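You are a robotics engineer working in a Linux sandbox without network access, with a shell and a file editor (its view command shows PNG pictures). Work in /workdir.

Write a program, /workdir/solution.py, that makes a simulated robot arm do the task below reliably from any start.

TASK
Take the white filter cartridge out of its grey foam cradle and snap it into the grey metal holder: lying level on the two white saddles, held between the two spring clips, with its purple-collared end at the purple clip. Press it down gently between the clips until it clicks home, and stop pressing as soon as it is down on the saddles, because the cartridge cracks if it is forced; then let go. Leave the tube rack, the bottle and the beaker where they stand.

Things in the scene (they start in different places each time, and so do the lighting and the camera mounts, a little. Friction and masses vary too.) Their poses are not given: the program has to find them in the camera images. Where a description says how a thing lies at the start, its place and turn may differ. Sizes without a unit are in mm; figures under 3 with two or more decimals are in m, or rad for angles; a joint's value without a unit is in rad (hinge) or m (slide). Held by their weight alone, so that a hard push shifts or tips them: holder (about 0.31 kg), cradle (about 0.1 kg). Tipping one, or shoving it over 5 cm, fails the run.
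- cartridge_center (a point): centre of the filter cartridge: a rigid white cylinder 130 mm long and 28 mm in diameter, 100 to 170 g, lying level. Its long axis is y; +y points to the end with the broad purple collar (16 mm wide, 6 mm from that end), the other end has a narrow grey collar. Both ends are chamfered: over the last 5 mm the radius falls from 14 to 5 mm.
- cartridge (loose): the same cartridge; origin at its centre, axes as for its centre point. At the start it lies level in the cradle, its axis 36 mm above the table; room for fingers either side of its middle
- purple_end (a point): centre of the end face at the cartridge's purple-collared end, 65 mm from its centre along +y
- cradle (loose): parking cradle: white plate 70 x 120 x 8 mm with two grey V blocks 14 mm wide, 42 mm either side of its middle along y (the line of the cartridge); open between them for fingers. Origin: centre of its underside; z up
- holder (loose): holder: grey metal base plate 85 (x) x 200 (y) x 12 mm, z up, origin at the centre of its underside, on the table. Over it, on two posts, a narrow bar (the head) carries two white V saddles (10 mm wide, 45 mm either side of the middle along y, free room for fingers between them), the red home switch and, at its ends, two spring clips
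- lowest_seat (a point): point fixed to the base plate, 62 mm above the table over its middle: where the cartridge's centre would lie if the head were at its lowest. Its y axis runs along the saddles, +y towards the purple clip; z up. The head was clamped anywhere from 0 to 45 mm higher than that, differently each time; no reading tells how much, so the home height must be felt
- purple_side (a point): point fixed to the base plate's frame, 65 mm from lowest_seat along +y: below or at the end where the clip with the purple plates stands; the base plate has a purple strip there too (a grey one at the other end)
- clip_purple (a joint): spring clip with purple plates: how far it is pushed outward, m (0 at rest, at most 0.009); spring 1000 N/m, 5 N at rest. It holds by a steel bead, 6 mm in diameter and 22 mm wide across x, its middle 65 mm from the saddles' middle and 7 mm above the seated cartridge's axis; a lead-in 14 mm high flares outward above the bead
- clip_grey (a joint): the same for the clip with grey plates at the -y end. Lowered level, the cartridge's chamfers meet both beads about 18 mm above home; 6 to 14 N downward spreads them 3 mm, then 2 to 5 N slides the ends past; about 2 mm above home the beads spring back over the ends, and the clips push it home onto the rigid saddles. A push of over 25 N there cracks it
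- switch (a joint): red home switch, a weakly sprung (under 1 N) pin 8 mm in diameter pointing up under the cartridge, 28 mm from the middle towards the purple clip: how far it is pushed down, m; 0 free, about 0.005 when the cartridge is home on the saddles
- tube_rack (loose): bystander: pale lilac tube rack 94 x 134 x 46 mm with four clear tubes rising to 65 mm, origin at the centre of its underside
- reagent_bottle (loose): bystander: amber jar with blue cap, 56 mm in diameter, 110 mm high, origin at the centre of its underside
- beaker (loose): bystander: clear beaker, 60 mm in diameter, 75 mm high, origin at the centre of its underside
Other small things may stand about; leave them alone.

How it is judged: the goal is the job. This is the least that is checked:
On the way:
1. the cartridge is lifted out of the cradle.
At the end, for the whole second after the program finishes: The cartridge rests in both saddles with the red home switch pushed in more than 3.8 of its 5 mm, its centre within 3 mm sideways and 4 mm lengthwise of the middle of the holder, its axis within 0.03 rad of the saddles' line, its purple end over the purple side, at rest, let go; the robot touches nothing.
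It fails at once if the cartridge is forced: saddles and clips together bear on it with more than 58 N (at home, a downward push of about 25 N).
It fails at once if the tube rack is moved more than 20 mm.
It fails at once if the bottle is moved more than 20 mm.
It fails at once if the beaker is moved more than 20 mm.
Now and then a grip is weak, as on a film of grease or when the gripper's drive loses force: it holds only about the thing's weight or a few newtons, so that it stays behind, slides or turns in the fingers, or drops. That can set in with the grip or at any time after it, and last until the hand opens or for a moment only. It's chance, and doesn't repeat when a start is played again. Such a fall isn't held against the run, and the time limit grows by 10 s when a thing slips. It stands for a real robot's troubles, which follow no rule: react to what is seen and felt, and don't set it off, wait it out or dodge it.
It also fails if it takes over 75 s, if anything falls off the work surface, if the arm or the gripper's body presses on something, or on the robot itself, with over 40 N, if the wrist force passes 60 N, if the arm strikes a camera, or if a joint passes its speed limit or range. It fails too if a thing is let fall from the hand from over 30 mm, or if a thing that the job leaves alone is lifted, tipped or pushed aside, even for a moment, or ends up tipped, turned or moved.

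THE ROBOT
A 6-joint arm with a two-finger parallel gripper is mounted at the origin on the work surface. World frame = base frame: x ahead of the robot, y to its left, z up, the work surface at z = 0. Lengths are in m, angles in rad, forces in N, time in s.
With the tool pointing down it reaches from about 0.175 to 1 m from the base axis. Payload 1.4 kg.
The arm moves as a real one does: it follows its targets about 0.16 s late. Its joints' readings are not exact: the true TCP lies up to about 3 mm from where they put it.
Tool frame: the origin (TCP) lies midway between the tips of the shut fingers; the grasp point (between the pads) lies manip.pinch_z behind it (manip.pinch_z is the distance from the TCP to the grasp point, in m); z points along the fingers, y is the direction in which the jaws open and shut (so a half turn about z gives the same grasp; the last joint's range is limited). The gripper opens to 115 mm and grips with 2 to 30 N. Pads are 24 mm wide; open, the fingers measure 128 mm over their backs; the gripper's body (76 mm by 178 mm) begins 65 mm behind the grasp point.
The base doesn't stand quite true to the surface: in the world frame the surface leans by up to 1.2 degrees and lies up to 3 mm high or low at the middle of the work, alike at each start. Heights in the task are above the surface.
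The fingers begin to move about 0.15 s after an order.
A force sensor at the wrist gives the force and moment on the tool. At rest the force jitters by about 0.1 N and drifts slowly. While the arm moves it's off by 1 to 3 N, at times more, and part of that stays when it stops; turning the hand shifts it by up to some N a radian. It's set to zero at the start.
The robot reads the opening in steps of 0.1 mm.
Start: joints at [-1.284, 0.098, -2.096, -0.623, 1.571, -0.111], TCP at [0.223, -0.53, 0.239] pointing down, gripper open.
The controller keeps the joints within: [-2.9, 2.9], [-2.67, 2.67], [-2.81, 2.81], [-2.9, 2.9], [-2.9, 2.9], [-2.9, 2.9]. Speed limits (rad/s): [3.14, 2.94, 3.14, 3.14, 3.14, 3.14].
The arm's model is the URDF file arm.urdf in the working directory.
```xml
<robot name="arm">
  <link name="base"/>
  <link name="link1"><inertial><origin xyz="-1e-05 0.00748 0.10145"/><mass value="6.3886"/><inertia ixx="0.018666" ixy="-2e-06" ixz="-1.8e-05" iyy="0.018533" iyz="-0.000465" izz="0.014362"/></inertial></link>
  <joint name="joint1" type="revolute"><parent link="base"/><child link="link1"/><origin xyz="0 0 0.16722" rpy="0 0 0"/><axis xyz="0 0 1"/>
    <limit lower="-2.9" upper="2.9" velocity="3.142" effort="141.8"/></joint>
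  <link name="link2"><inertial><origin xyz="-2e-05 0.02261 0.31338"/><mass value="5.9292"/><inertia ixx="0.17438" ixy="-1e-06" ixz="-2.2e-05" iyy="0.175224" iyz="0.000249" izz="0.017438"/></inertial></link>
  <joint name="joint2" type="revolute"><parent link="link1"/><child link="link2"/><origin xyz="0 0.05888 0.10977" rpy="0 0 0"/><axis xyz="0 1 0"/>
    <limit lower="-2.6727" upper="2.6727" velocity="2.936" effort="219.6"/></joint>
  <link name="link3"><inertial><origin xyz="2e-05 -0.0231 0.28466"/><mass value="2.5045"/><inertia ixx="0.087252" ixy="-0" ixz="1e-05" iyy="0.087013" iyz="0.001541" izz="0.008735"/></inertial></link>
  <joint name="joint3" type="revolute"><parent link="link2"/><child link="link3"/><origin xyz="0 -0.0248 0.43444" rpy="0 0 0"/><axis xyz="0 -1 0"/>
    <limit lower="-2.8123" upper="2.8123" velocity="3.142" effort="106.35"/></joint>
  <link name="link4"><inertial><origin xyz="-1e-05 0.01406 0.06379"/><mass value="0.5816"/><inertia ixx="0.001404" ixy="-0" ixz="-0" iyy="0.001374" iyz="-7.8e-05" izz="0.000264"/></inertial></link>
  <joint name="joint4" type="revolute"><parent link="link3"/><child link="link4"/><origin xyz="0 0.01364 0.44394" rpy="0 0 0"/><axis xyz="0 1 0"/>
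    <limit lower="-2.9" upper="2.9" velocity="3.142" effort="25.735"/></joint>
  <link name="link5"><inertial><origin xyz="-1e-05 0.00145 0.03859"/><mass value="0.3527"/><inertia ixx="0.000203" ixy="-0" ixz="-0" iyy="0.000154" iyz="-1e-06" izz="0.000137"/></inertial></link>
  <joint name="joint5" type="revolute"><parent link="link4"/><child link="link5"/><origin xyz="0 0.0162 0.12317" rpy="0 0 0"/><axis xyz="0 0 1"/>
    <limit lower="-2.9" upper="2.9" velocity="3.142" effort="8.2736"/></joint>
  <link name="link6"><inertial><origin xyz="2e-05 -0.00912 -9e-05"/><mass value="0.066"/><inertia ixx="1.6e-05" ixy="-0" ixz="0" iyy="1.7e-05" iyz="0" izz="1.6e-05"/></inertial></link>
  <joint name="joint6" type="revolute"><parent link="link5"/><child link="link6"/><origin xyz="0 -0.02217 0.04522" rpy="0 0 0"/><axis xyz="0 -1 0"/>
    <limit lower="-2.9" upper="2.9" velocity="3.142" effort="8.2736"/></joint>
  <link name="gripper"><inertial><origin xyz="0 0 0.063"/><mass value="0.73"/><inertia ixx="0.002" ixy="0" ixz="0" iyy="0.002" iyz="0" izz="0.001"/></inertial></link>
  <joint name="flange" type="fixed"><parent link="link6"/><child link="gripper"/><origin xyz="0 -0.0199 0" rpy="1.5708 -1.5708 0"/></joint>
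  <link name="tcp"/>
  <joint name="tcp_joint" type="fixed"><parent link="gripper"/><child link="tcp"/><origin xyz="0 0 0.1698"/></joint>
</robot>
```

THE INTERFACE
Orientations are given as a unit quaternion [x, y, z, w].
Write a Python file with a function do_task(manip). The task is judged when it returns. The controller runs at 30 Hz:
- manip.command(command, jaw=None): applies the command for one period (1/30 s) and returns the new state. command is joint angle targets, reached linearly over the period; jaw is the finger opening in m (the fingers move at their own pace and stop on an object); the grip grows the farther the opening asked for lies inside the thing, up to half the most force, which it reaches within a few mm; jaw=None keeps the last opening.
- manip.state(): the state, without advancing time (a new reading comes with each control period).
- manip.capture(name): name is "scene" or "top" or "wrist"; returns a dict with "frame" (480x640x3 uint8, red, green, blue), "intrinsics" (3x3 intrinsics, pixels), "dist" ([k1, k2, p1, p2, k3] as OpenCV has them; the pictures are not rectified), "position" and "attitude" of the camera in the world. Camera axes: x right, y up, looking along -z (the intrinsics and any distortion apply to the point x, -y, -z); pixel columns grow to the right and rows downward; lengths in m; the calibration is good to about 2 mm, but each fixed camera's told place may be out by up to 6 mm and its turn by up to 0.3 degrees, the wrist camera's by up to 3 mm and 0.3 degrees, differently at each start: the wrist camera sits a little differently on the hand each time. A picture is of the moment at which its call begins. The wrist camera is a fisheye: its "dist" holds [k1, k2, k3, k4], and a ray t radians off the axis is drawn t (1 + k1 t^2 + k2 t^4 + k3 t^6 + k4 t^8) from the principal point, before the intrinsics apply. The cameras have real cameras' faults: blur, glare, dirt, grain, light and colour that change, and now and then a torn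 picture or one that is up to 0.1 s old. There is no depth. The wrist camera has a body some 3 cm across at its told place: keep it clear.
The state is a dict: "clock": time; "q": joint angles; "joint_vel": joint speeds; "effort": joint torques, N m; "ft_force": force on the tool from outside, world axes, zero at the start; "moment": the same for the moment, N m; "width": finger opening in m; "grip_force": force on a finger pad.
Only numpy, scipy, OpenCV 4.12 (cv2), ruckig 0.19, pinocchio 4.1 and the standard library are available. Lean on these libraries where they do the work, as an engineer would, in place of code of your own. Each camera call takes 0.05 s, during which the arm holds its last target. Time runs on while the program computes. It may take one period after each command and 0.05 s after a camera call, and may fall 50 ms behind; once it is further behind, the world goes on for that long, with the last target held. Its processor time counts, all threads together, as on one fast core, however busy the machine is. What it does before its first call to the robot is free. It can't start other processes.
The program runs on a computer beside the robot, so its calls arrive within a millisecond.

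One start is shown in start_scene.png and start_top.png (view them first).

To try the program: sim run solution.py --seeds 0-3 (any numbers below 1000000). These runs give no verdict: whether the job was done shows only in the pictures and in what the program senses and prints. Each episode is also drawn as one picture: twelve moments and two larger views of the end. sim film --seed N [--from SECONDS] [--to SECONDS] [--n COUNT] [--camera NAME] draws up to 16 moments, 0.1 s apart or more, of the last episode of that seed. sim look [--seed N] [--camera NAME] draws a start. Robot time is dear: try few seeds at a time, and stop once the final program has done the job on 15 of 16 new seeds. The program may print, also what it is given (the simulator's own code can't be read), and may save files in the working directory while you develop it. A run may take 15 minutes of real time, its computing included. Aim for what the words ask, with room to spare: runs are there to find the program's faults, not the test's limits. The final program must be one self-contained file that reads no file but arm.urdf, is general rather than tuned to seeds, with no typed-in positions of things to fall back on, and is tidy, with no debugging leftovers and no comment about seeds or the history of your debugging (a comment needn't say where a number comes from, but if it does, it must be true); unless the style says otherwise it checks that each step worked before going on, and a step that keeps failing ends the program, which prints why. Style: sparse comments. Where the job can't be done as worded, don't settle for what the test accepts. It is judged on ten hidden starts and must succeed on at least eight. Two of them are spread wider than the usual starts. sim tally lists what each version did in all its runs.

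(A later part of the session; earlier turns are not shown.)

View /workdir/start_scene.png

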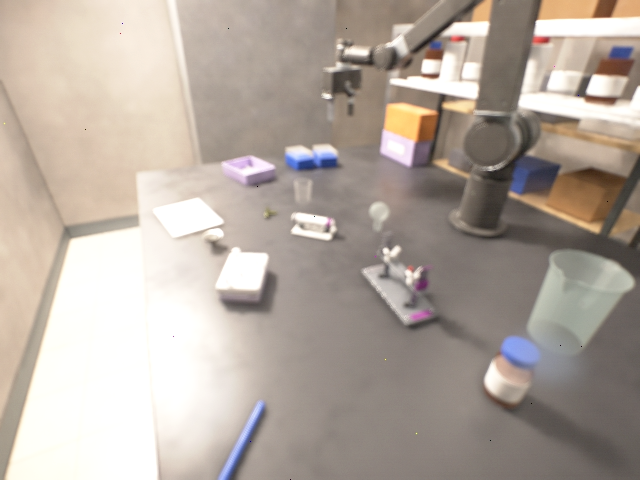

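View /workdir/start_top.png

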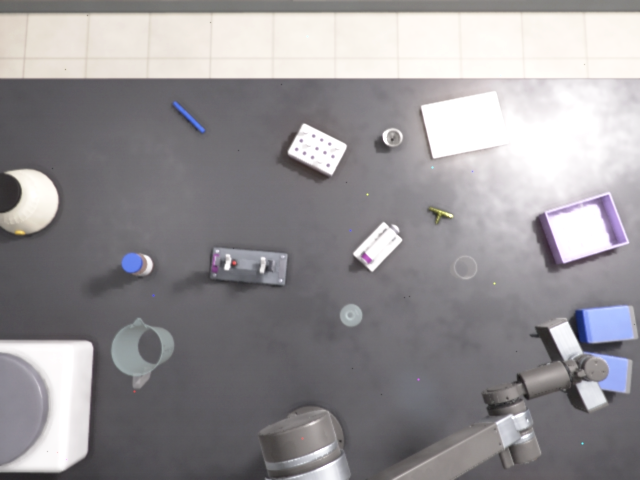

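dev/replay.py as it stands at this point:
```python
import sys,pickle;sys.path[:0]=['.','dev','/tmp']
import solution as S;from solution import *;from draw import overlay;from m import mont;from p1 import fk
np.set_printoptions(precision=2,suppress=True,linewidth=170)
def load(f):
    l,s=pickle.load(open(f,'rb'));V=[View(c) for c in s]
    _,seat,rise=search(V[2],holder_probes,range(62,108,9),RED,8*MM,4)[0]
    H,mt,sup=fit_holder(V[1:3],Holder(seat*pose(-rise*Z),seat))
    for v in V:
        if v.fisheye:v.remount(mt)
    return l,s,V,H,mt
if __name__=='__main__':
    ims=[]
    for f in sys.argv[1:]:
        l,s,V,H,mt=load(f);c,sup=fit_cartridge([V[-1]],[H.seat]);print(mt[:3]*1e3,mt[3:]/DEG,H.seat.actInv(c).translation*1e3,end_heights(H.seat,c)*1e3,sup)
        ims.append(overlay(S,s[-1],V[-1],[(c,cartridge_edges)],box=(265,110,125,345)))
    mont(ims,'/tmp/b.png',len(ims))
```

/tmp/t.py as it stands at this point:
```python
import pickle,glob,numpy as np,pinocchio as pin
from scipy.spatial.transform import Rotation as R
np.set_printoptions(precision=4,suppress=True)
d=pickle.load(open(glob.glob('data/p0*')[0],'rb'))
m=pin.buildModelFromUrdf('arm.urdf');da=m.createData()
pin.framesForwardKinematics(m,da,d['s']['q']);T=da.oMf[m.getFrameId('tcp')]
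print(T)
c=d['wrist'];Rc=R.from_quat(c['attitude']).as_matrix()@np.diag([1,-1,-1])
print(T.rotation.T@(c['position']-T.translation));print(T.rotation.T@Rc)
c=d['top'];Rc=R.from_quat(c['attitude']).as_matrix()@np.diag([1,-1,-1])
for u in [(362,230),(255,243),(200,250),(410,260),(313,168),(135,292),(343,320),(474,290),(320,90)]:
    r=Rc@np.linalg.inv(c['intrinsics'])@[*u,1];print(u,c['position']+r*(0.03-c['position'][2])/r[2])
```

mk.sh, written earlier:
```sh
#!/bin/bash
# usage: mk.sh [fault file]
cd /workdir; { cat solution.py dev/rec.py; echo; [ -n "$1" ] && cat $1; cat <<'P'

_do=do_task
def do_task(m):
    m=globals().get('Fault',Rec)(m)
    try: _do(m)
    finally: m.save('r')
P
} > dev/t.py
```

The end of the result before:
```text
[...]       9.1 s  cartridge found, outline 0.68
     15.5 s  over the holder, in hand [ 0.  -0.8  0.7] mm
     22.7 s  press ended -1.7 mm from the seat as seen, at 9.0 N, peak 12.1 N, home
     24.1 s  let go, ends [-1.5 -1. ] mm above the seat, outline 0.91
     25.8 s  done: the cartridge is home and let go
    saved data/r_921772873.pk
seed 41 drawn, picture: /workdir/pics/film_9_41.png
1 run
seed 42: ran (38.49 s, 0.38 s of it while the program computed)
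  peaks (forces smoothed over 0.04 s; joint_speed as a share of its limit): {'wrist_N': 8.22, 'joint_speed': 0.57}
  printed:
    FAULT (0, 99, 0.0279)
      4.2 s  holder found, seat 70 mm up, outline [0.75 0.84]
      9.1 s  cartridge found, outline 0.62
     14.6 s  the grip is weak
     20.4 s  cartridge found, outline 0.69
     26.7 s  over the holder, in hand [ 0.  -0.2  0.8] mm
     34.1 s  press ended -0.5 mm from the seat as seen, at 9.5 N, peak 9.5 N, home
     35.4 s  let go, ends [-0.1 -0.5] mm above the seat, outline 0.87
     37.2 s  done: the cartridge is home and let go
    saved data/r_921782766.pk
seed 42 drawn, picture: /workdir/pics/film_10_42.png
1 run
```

```bash
cd /workdir; sim film --seed 40 --from 12.5 --to 28 --n 16 --camera top; python3 - <<'E'
import pickle,numpy as np
for f in ['data/r_921772873.pk','data/r_921782766.pk','data/r_921740774.pk']:
    l,s=pickle.load(open(f,'rb'));print(f);print([(round(r['clock'],1),round(r['width']*1e3,1),round(r['grip_force'],1)) for r in l[290:720:12]])
E
```

View /workdir/pics/film_8_40.png

```text
picture: /workdir/pics/part_0_40.png
data/r_921772873.pk
[(10.2, 42.0, 0.0), (10.6, 42.0, 0.0), (11.0, 42.0, 0.0), (11.4, 41.4, 0.0), (11.8, 27.6, 15.0), (12.2, 27.6, 15.0), (12.6, 27.6, 15.0), (13.0, 27.6, 15.0), (13.4, 27.6, 15.0), (13.8, 27.6, 15.0), (14.2, 27.6, 15.0), (14.6, 27.6, 15.0), (15.0, 27.6, 15.0), (15.4, 27.6, 15.0), (15.9, 27.6, 15.0), (16.3, 27.6, 15.0), (16.7, 27.6, 15.0), (17.1, 27.6, 15.0), (17.5, 27.6, 15.0), (17.9, 27.6, 15.0), (18.3, 27.6, 15.0), (18.7, 27.8, 6.3), (19.1, 27.8, 6.3), (19.5, 27.8, 6.3), (19.9, 27.8, 6.6), (20.3, 27.8, 6.4), (20.7, 27.8, 6.5), (21.1, 27.8, 6.3), (21.5, 27.8, 6.3), (21.9, 27.8, 6.3), (22.3, 27.8, 6.3), (22.7, 27.8, 6.4), (23.1, 35.9, 0.0), (23.5, 36.0, 0.0), (23.9, 36.0, 0.0), (24.4, 39.1, 0.0)]
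data/r_921782766.pk
[(10.2, 42.0, 0.0), (10.6, 42.0, 0.0), (11.0, 42.0, 0.0), (11.4, 34.4, 0.0), (11.8, 27.9, 2.4), (12.2, 27.9, 2.4), (12.7, 27.9, 2.4), (13.1, 27.9, 2.4), (13.5, 27.9, 2.4), (13.9, 27.9, 2.4), (14.3, 27.9, 2.4), (14.7, 42.0, 0.0), (15.1, 42.0, 0.0), (15.5, 42.0, 0.0), (15.9, 42.0, 0.0), (16.3, 42.0, 0.0), (16.7, 42.0, 0.0), (17.1, 42.0, 0.0), (17.6, 42.0, 0.0), (18.0, 42.0, 0.0), (18.4, 42.0, 0.0), (18.9, 42.0, 0.0), (19.3, 42.0, 0.0), (19.7, 42.0, 0.0), (20.1, 42.0, 0.0), (20.6, 42.0, 0.0), (21.0, 42.0, 0.0), (21.4, 42.0, 0.0), (21.8, 42.0, 0.0), (22.2, 42.0, 0.0), (22.6, 42.0, 0.0), (23.0, 27.6, 15.0), (23.4, 27.6, 15.0), (23.8, 27.6, 15.0), (24.2, 27.6, 15.0), (24.6, 27.6, 15.0)]
data/r_921740774.pk
[(10.2, 27.6, 15.0), (10.6, 27.6, 15.0), (11.0, 27.6, 15.0), (11.5, 27.6, 15.0), (11.9, 27.6, 15.0), (12.3, 27.6, 15.0), (12.7, 27.6, 15.0), (13.1, 27.5, 15.0), (13.5, 27.5, 15.0), (13.9, 27.5, 15.0), (14.3, 27.5, 15.0), (14.7, 27.5, 15.0), (15.1, 27.5, 15.0), (15.5, 27.5, 15.0), (15.9, 27.5, 15.0), (16.3, 27.5, 15.0), (16.7, 27.5, 15.0), (17.1, 27.5, 15.0), (17.5, 27.5, 15.0), (17.9, 27.5, 15.0), (18.3, 27.5, 15.0), (18.7, 27.5, 15.0), (19.1, 27.5, 15.0), (19.5, 27.5, 15.0), (19.9, 27.5, 15.0), (20.3, 27.5, 15.0), (20.7, 27.5, 15.0), (21.1, 27.5, 15.0), (21.5, 27.5, 15.0), (21.9, 33.4, 0.0), (22.3, 36.0, 0.0), (22.7, 36.0, 0.0), (23.2, 36.0, 0.0), (23.6, 52.0, 0.0), (24.0, 52.0, 0.0), (24.4, 52.0, 0.0)]
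```

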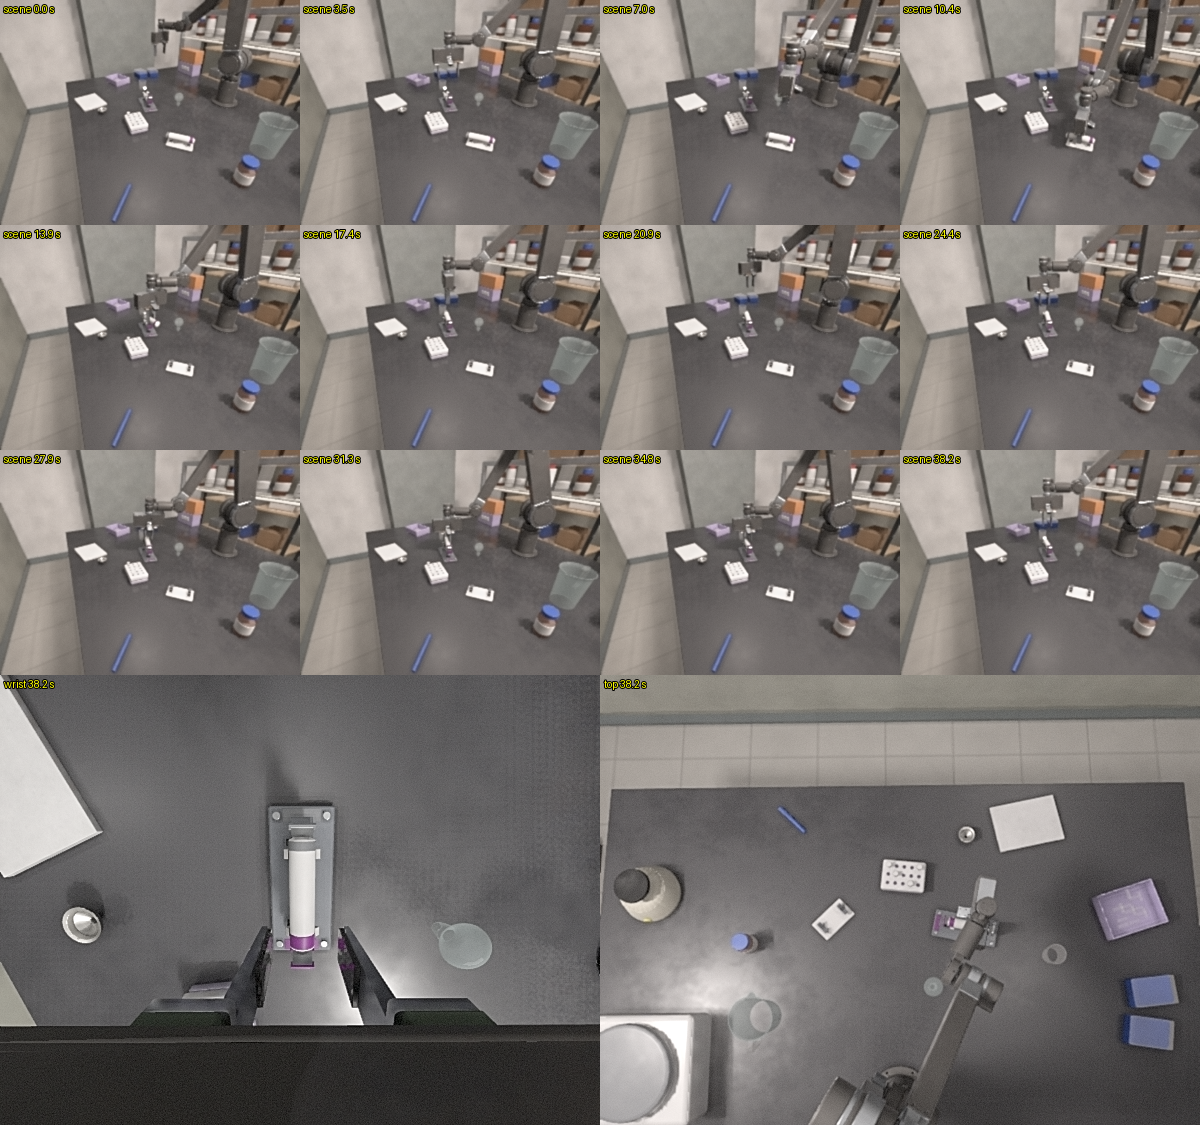

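```bash
cd /workdir; run(){ sed "s/KINDS_/$1/" dev/f_all.py > /tmp/f.py; dev/mk.sh /tmp/f.py; cp dev/t.py dev/t_$2.py; sim run dev/t_$2.py --seeds $2; }
run "[(2.7,3.3,.033)]" 43,44; run "[(5.5,99,.02792)]" 45,46
```

```text
seed 43: ran (70.99 s, 0.72 s of it while the program computed)
  peaks (forces smoothed over 0.04 s; joint_speed as a share of its limit): {'wrist_N': 30.24, 'joint_speed': 0.57}
  printed:
    FAULT (2.7, 3.3, 0.033)
      4.4 s  holder found, seat 64 mm up, outline [0.63 0.91]
      8.9 s  cartridge found, outline 0.68
     15.1 s  the cartridge slipped out of the fingers
     28.0 s  cartridge found, outline 0.87
     28.4 s  the fingers met something on the way down
     41.1 s  cartridge found, outline 0.86
     41.6 s  the fingers met something on the way down
     54.3 s  cartridge found, outline 0.88
     54.8 s  the fingers met something on the way down
     67.5 s  cartridge found, outline 0.86
     68.0 s  the fingers met something on the way down
    gave up: the fingers met something on the way down
    saved data/r_921804130.pk
seed 44: ran (64.38 s, 0.76 s of it while the program computed)
  peaks (forces smoothed over 0.04 s; joint_speed as a share of its limit): {'wrist_N': 8.34, 'joint_speed': 0.57}
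  printed:
    FAULT (2.7, 3.3, 0.033)
      4.3 s  holder found, seat 75 mm up, outline [0.73 0.94]
      6.1 s  the cartridge was not found
     17.9 s  cartridge found, outline 0.58
     24.1 s  the cartridge slipped out of the fingers
     37.3 s  cartridge found, outline 0.74
     40.7 s  the cartridge slipped out of the fingers
     46.6 s  cartridge found, outline 0.75
     52.7 s  over the holder, in hand [ 0.  -0.9  0.2] mm
     60.0 s  press ended -0.8 mm from the seat as seen, at 9.1 N, peak 9.1 N, home
     61.4 s  let go, ends [ 0.2 -0.7] mm above the seat, outline 0.87
     63.1 s  done: the cartridge is home and let go
    saved data/r_921806094.pk
seed 43 drawn, picture: /workdir/pics/film_12_43.png
seed 44 drawn, picture: /workdir/pics/film_12_44.png
2 run
seed 45: ran (38.41 s, 0.17 s of it while the program computed)
  peaks (forces smoothed over 0.04 s; joint_speed as a share of its limit): {'wrist_N': 9.46, 'joint_speed': 0.57}
  printed:
    FAULT (5.5, 99, 0.02792)
      4.4 s  holder found, seat 81 mm up, outline [0.65 0.94]
      9.1 s  cartridge found, outline 0.53
     15.5 s  over the holder, in hand [ 0.  -0.2  0.1] mm
     24.8 s  press ended -6.8 mm from the seat as seen, at 1.3 N, peak 5.1 N, not home
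     26.3 s  let go, ends [16.4 16.8] mm above the seat, outline 0.78
     34.0 s  press ended -2.2 mm from the seat as seen, at 9.0 N, peak 9.0 N, home
     35.4 s  let go, ends [-0.3 -0.9] mm above the seat, outline 0.92
     37.1 s  done: the cartridge is home and let go
    saved data/r_921821071.pk
seed 46: ran (38.5 s, 0.3 s of it while the program computed)
  peaks (forces smoothed over 0.04 s; joint_speed as a share of its limit): {'wrist_N': 10.11, 'joint_speed': 0.57}
  printed:
    FAULT (5.5, 99, 0.02792)
      4.3 s  holder found, seat 83 mm up, outline [0.63 0.95]
      9.2 s  cartridge found, outline 0.63
     15.7 s  over the holder, in hand [-0.   0.3  0.4] mm
     24.9 s  press ended -6.7 mm from the seat as seen, at 1.0 N, peak 5.8 N, not home
     26.4 s  let go, ends [16.5 16.8] mm above the seat, outline 0.77
     34.1 s  press ended -1.2 mm from the seat as seen, at 9.1 N, peak 9.1 N, home
     35.5 s  let go, ends [-0.6 -1.1] mm above the seat, outline 0.83
     37.2 s  done: the cartridge is home and let go
    saved data/r_921820211.pk
seed 45 drawn, picture: /workdir/pics/film_14_45.png
seed 46 drawn, picture: /workdir/pics/film_14_46.png
2 run
```

```bash
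cd /workdir; cat > /tmp/t.py <<'E'
import sys;sys.path[:0]=['.','dev','/tmp']
from replay import *
ims=[]
for f,ids in(('data/r_921804130.pk',(3,7,10,11,12,13)),('data/r_921806094.pk',(3,7,9,16,17,18))):
    l,s,V,H,mt=load(f);print([(i,c['name'],round(c['s']['clock'],1)) for i,c in enumerate(s)])
    for i in ids:
        ims.append(s[i]['frame'][...,::-1].copy())
        if V[i].fisheye:
            for sc,T,h in search(V[i],cartridge_probes,(14,36,85),PURPLE,20*MM,5)[:2]:
                c,sup=fit_cartridge([V[i]],[T*pose(rotvec=t*DEG*Z) for t in(0,-4,4)],3*DEG);print(i,round(sc,2),h,T.translation*1e3,c.translation*1e3,round(sup,2),H.base.actInv(c).translation*1e3)
mont(ims,'/tmp/a.png',3)
E
python3 /tmp/t.py
```

View /tmp/a.png

```text
[(0, 'top', 0.1), (1, 'wrist', 2.5), (2, 'wrist', 4.4), (3, 'wrist', 6.2), (4, 'wrist', 7.1), (5, 'wrist', 8.9), (6, 'wrist', 12.3), (7, 'wrist', 15.1), (8, 'wrist', 18.5), (9, 'wrist', 20.4), (10, 'top', 22.9), (11, 'wrist', 25.1), (12, 'wrist', 26.1), (13, 'wrist', 28.0), (14, 'wrist', 31.7), (15, 'wrist', 33.6), (16, 'top', 36.1), (17, 'wrist', 38.4), (18, 'wrist', 39.3), (19, 'wrist', 41.2), (20, 'wrist', 44.9), (21, 'wrist', 46.8), (22, 'top', 49.2), (23, 'wrist', 51.5), (24, 'wrist', 52.4), (25, 'wrist', 54.4), (26, 'wrist', 58.1), (27, 'wrist', 60.0), (28, 'top', 62.5), (29, 'wrist', 64.7), (30, 'wrist', 65.7), (31, 'wrist', 67.6)]
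3 0.83 0.014 [ 474.35 -188.42   14.  ] [ 477.12 -195.64   31.76] 0.69 [-152.   -321.42   34.81]
3 0.47 0.085 [682.36 -56.73  85.  ] [675.92 -61.68  87.25] 0.21 [  77.08 -247.83   86.39]
7 0.58 0.014 [709.34  17.07  14.  ] [706.24  20.16  11.87] 0.06 [ 128.03 -178.55    9.56]
7 0.5 0.036000000000000004 [522.75 171.49  36.  ] [524.14 172.87  33.65] 0.36 [-3.8  19.23 31.04]
11 0.88 0.014 [623.72 -78.67  14.  ] [624.13 -77.    13.3 ] 0.95 [  22.06 -248.84   13.19]
11 0.44 0.014 [716.81 -39.24  14.  ] [721.54 -39.48  10.2 ] 0.42 [ 126.02 -240.1     8.57]
12 0.89 0.014 [623.45 -76.61  14.  ] [624.48 -77.45  14.28] 0.95 [  22.28 -249.36   14.17]
12 0.55 0.014 [719.65  25.    14.  ] [716.47  25.84  13.82] 0.17 [ 139.46 -175.93   11.33]
13 0.92 0.014 [625.29 -77.28  14.  ] [624.75 -77.22  13.5 ] 0.93 [  22.59 -249.22   13.39]
13 0.48 0.014 [721.15 -14.73  14.  ] [722.89 -13.72  14.67] 0.09 [ 134.58 -215.69   12.67]
[(0, 'top', 0.1), (1, 'wrist', 2.5), (2, 'wrist', 4.3), (3, 'wrist', 6.2), (4, 'wrist', 8.8), (5, 'wrist', 10.7), (6, 'top', 13.1), (7, 'wrist', 14.9), (8, 'wrist', 16.0), (9, 'wrist', 17.9), (10, 'wrist', 21.3), (11, 'wrist', 24.2), (12, 'wrist', 27.6), (13, 'wrist', 29.5), (14, 'top', 31.9), (15, 'wrist', 34.4), (16, 'wrist', 35.4), (17, 'wrist', 37.3), (18, 'wrist', 40.7), (19, 'wrist', 43.7), (20, 'wrist', 44.7), (21, 'wrist', 46.7), (22, 'wrist', 50.0), (23, 'wrist', 52.8), (24, 'wrist', 61.4)]
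3 0.65 0.014 [ 429.08 -228.15   14.  ] [ 423.61 -227.3     8.58] 0.18 [-176.6  -294.9    13.49]
3 0.64 0.085 [ 464.44 -233.58   85.  ] [ 459.01 -232.01   78.67] 0.17 [-144.41 -310.8    83.49]
7 0.69 0.014 [ 428.58 -231.35   14.  ] [ 429.26 -235.37   22.35] 0.57 [-174.08 -304.2    27.41]
7 0.61 0.036000000000000004 [ 437.42 -230.98   36.  ] [ 435.62 -229.92   35.38] 0.27 [-166.01 -301.19   40.29]
9 0.94 0.036000000000000004 [ 435.44 -233.52   36.  ] [ 432.9  -235.12   31.8 ] 0.45 [-170.47 -305.11   36.84]
9 0.61 0.036000000000000004 [ 439.94 -219.06   36.  ] [ 440.63 -221.43   27.59] 0.18 [-158.36 -295.25   32.28]
16 0.9 0.014 [662.05  34.42  14.  ] [661.92  32.85  18.78] 0.95 [ 140.02 -138.94   16.59]
16 0.46 0.014 [776.58  19.94  14.  ] [778.02  21.88 -15.26] 0.16 [ 243.76 -191.99  -17.78]
17 0.87 0.014 [661.27  37.4   14.  ] [662.68  32.05  18.63] 0.95 [ 140.43 -139.97   16.46]
17 0.56 0.014 [785.01 -14.46  14.  ] [783.07 -12.76  17.87] 0.17 [ 236.32 -225.45   16.11]
18 0.79 0.014 [658.64  44.09  14.  ] [658.57  40.86  16.57] 0.32 [ 139.78 -130.31   14.22]
18 0.54 0.014 [808.12 -36.98  14.  ] [807.14 -37.46  13.83] 0.08 [ 249.72 -257.28   12.51]
```

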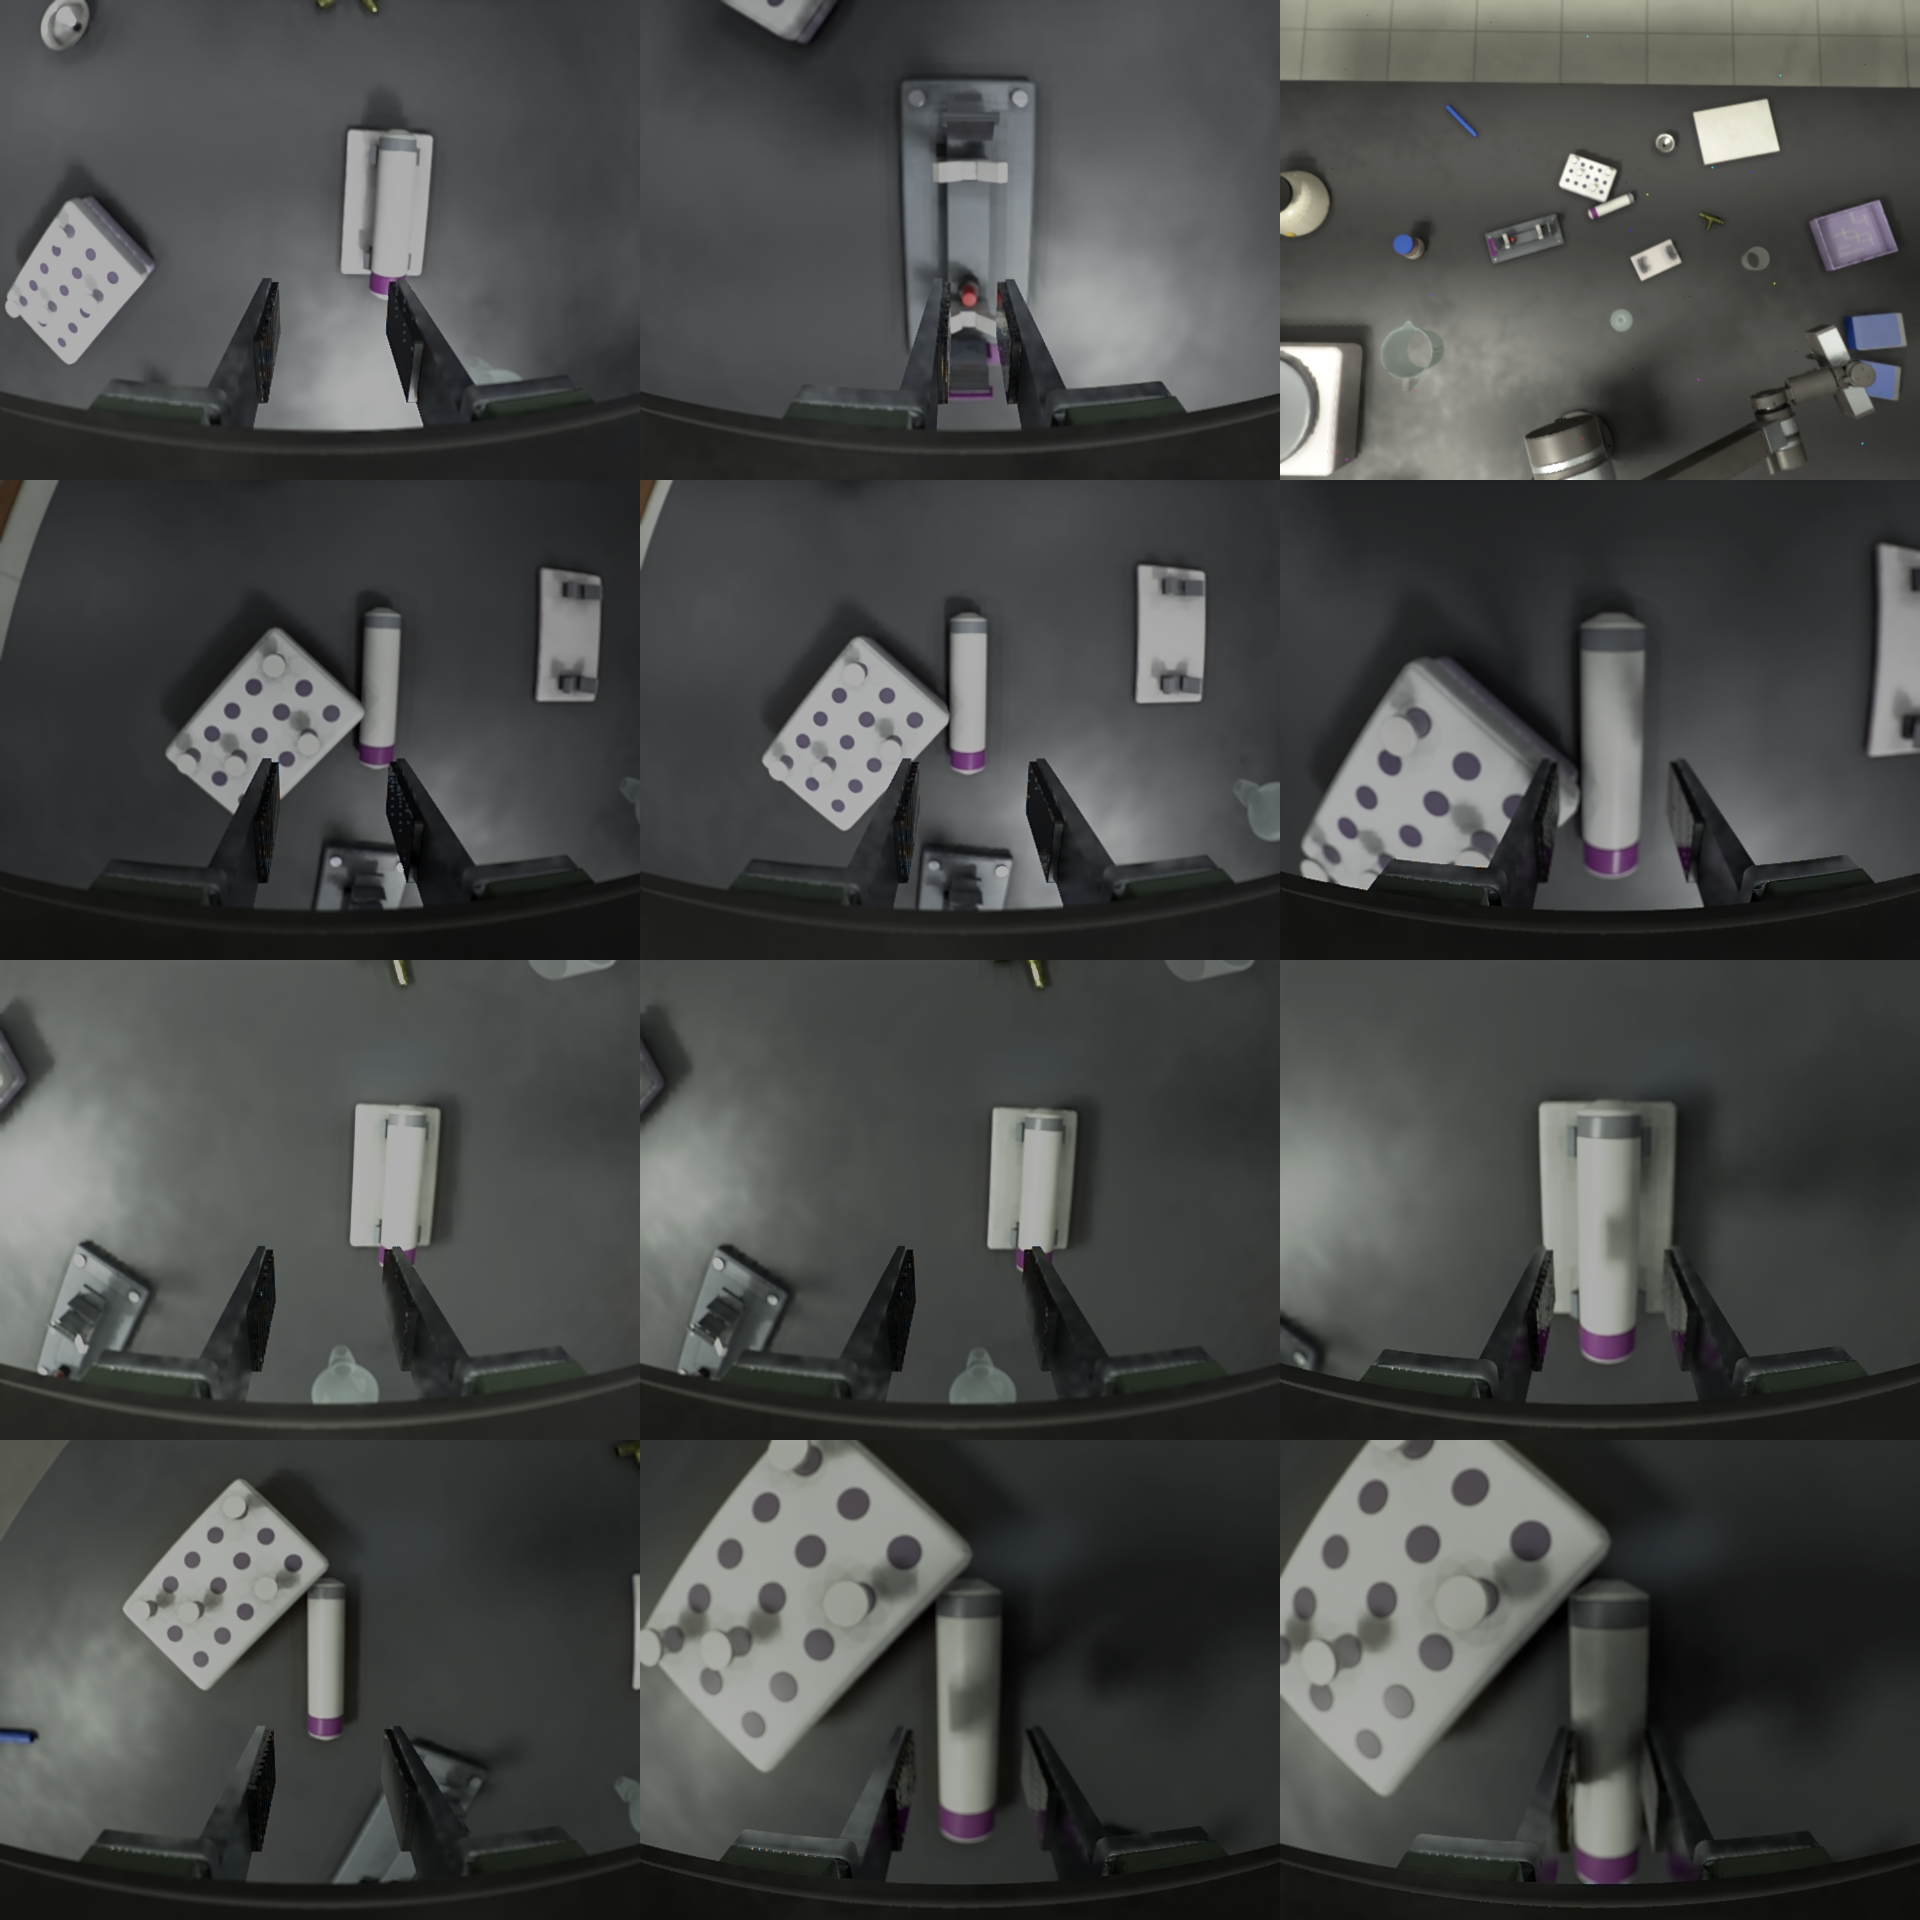

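```bash
cd /workdir; cat > /tmp/t.py <<'E'
import sys;sys.path[:0]=['.','dev','/tmp']
from replay import *
l,s,V,H,mt=load('data/r_921806094.pk')
for r in l:
    if 37.3<r['clock']<40.8 and round(r['clock']*30)%3==0 or 47.8<r['clock']<49.5 and round(r['clock']*30)%6==0:print(round(r['clock'],2),fk(r['q']).translation*1e3,r['ft_force'],round(r['width']*1e3,1),round(r['grip_force'],1))
E
python3 /tmp/t.py
```

```text
37.41 [661.27  32.7   50.45] [-0.16 -0.22  0.2 ] 42.0 0.0
37.51 [661.28  32.71  50.46] [-0.02 -0.29 -0.15] 42.0 0.0
37.61 [661.66  32.7   50.35] [ 0.44 -0.7   0.5 ] 42.0 0.0
37.71 [662.06  32.75  47.4 ] [ 0.19 -0.84  0.53] 42.0 0.0
37.81 [661.66  32.83  40.98] [-0.07 -1.01  0.19] 42.0 0.0
37.91 [661.1   32.93  33.81] [-0.27 -0.54  0.11] 42.0 0.0
38.01 [661.04  33.02  27.51] [ 0.02 -0.76 -0.17] 42.0 0.0
38.11 [661.23  33.1   21.89] [ 0.33 -0.45 -0.07] 42.0 0.0
38.21 [661.09  33.16  17.43] [-0.41 -0.69 -0.36] 42.0 0.0
38.31 [661.06  33.19  15.88] [-0.07 -0.75 -0.24] 42.0 0.0
38.41 [661.42  33.19  16.13] [ 0.19 -0.32 -0.03] 42.0 0.0
38.51 [661.68  33.19  16.33] [ 0.16 -0.61 -0.14] 42.0 0.0
38.61 [662.03  33.2   15.96] [-0.19 -0.22  0.42] 42.0 0.0
38.71 [661.88  33.24  14.23] [ 0.01 -0.04  0.31] 42.0 0.0
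38.81 [661.59  33.27  12.16] [ 0.4  -0.29 -0.11] 42.0 0.0
38.91 [661.49  33.32  10.41] [-0.15 -0.18  0.34] 42.0 0.0
39.01 [661.53  33.35   8.93] [-0.09 -0.12 -0.06] 42.0 0.0
39.11 [661.58  33.39   7.5 ] [-0.34 -0.3  -0.01] 42.0 0.0
39.21 [661.58  33.42   6.01] [-0.42 -0.3  -0.18] 42.0 0.0
39.31 [661.5   33.44   4.67] [-0.17 -0.32 -0.1 ] 42.0 0.0
39.41 [661.43  33.46   4.14] [ 0.   -0.12  0.14] 42.0 0.0
39.51 [661.53  33.46   4.22] [-0.04 -0.23  0.22] 42.0 0.0
39.61 [661.56  33.45   4.24] [ 0.21 -0.34  0.28] 38.5 0.0
39.71 [661.56  33.5    4.23] [ 0.28 -0.33 -0.24] 27.5 15.0
39.81 [661.54  33.49   4.22] [ 0.13 -0.19 -0.28] 27.5 15.0
39.91 [661.55  33.49   4.22] [ 0.27 -0.3  -0.3 ] 27.5 13.0
40.01 [661.53  33.5    4.23] [ 0.15  0.05 -0.76] 27.5 12.7
40.11 [661.28  33.51   5.92] [ 0.18 -0.47 -1.13] 27.5 12.7
40.21 [661.25  33.51  12.06] [-0.71 -0.76 -0.63] 27.4 12.7
40.31 [661.73  33.5   20.53] [-0.7  -0.21 -2.02] 25.2 13.5
40.41 [662.25  33.47  26.28] [ 0.08 -0.29 -1.58] 25.2 13.5
40.51 [662.16  33.47  27.35] [-0.1   0.09 -1.58] 25.2 13.5
40.61 [661.89  33.47  27.13] [ 0.05 -0.29 -1.33] 25.2 13.5
40.79 [661.57  33.26  26.51] [-0.01 -0.22 -1.64] 25.2 13.5
47.99 [661.9   32.78  14.88] [-0.28 -0.21 -0.06] 42.0 0.0
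48.19 [661.43  32.86  10.93] [-0.21 -0.15 -0.19] 42.0 0.0
48.39 [661.49  32.93   7.96] [-0.19 -0.    0.13] 42.0 0.0
48.59 [661.47  32.99   5.04] [-0.17 -0.37  0.06] 42.0 0.0
48.79 [661.43  33.01   4.18] [-0.41 -0.24  0.17] 42.0 0.0
48.99 [661.5   33.01   4.22] [-0.54 -0.35  0.17] 29.8 0.0
49.19 [661.48  33.04   4.2 ] [-0.2  -0.37 -0.53] 27.5 15.0
49.39 [661.18  33.06   4.78] [-0.36 -0.82 -2.22] 27.5 15.0
```

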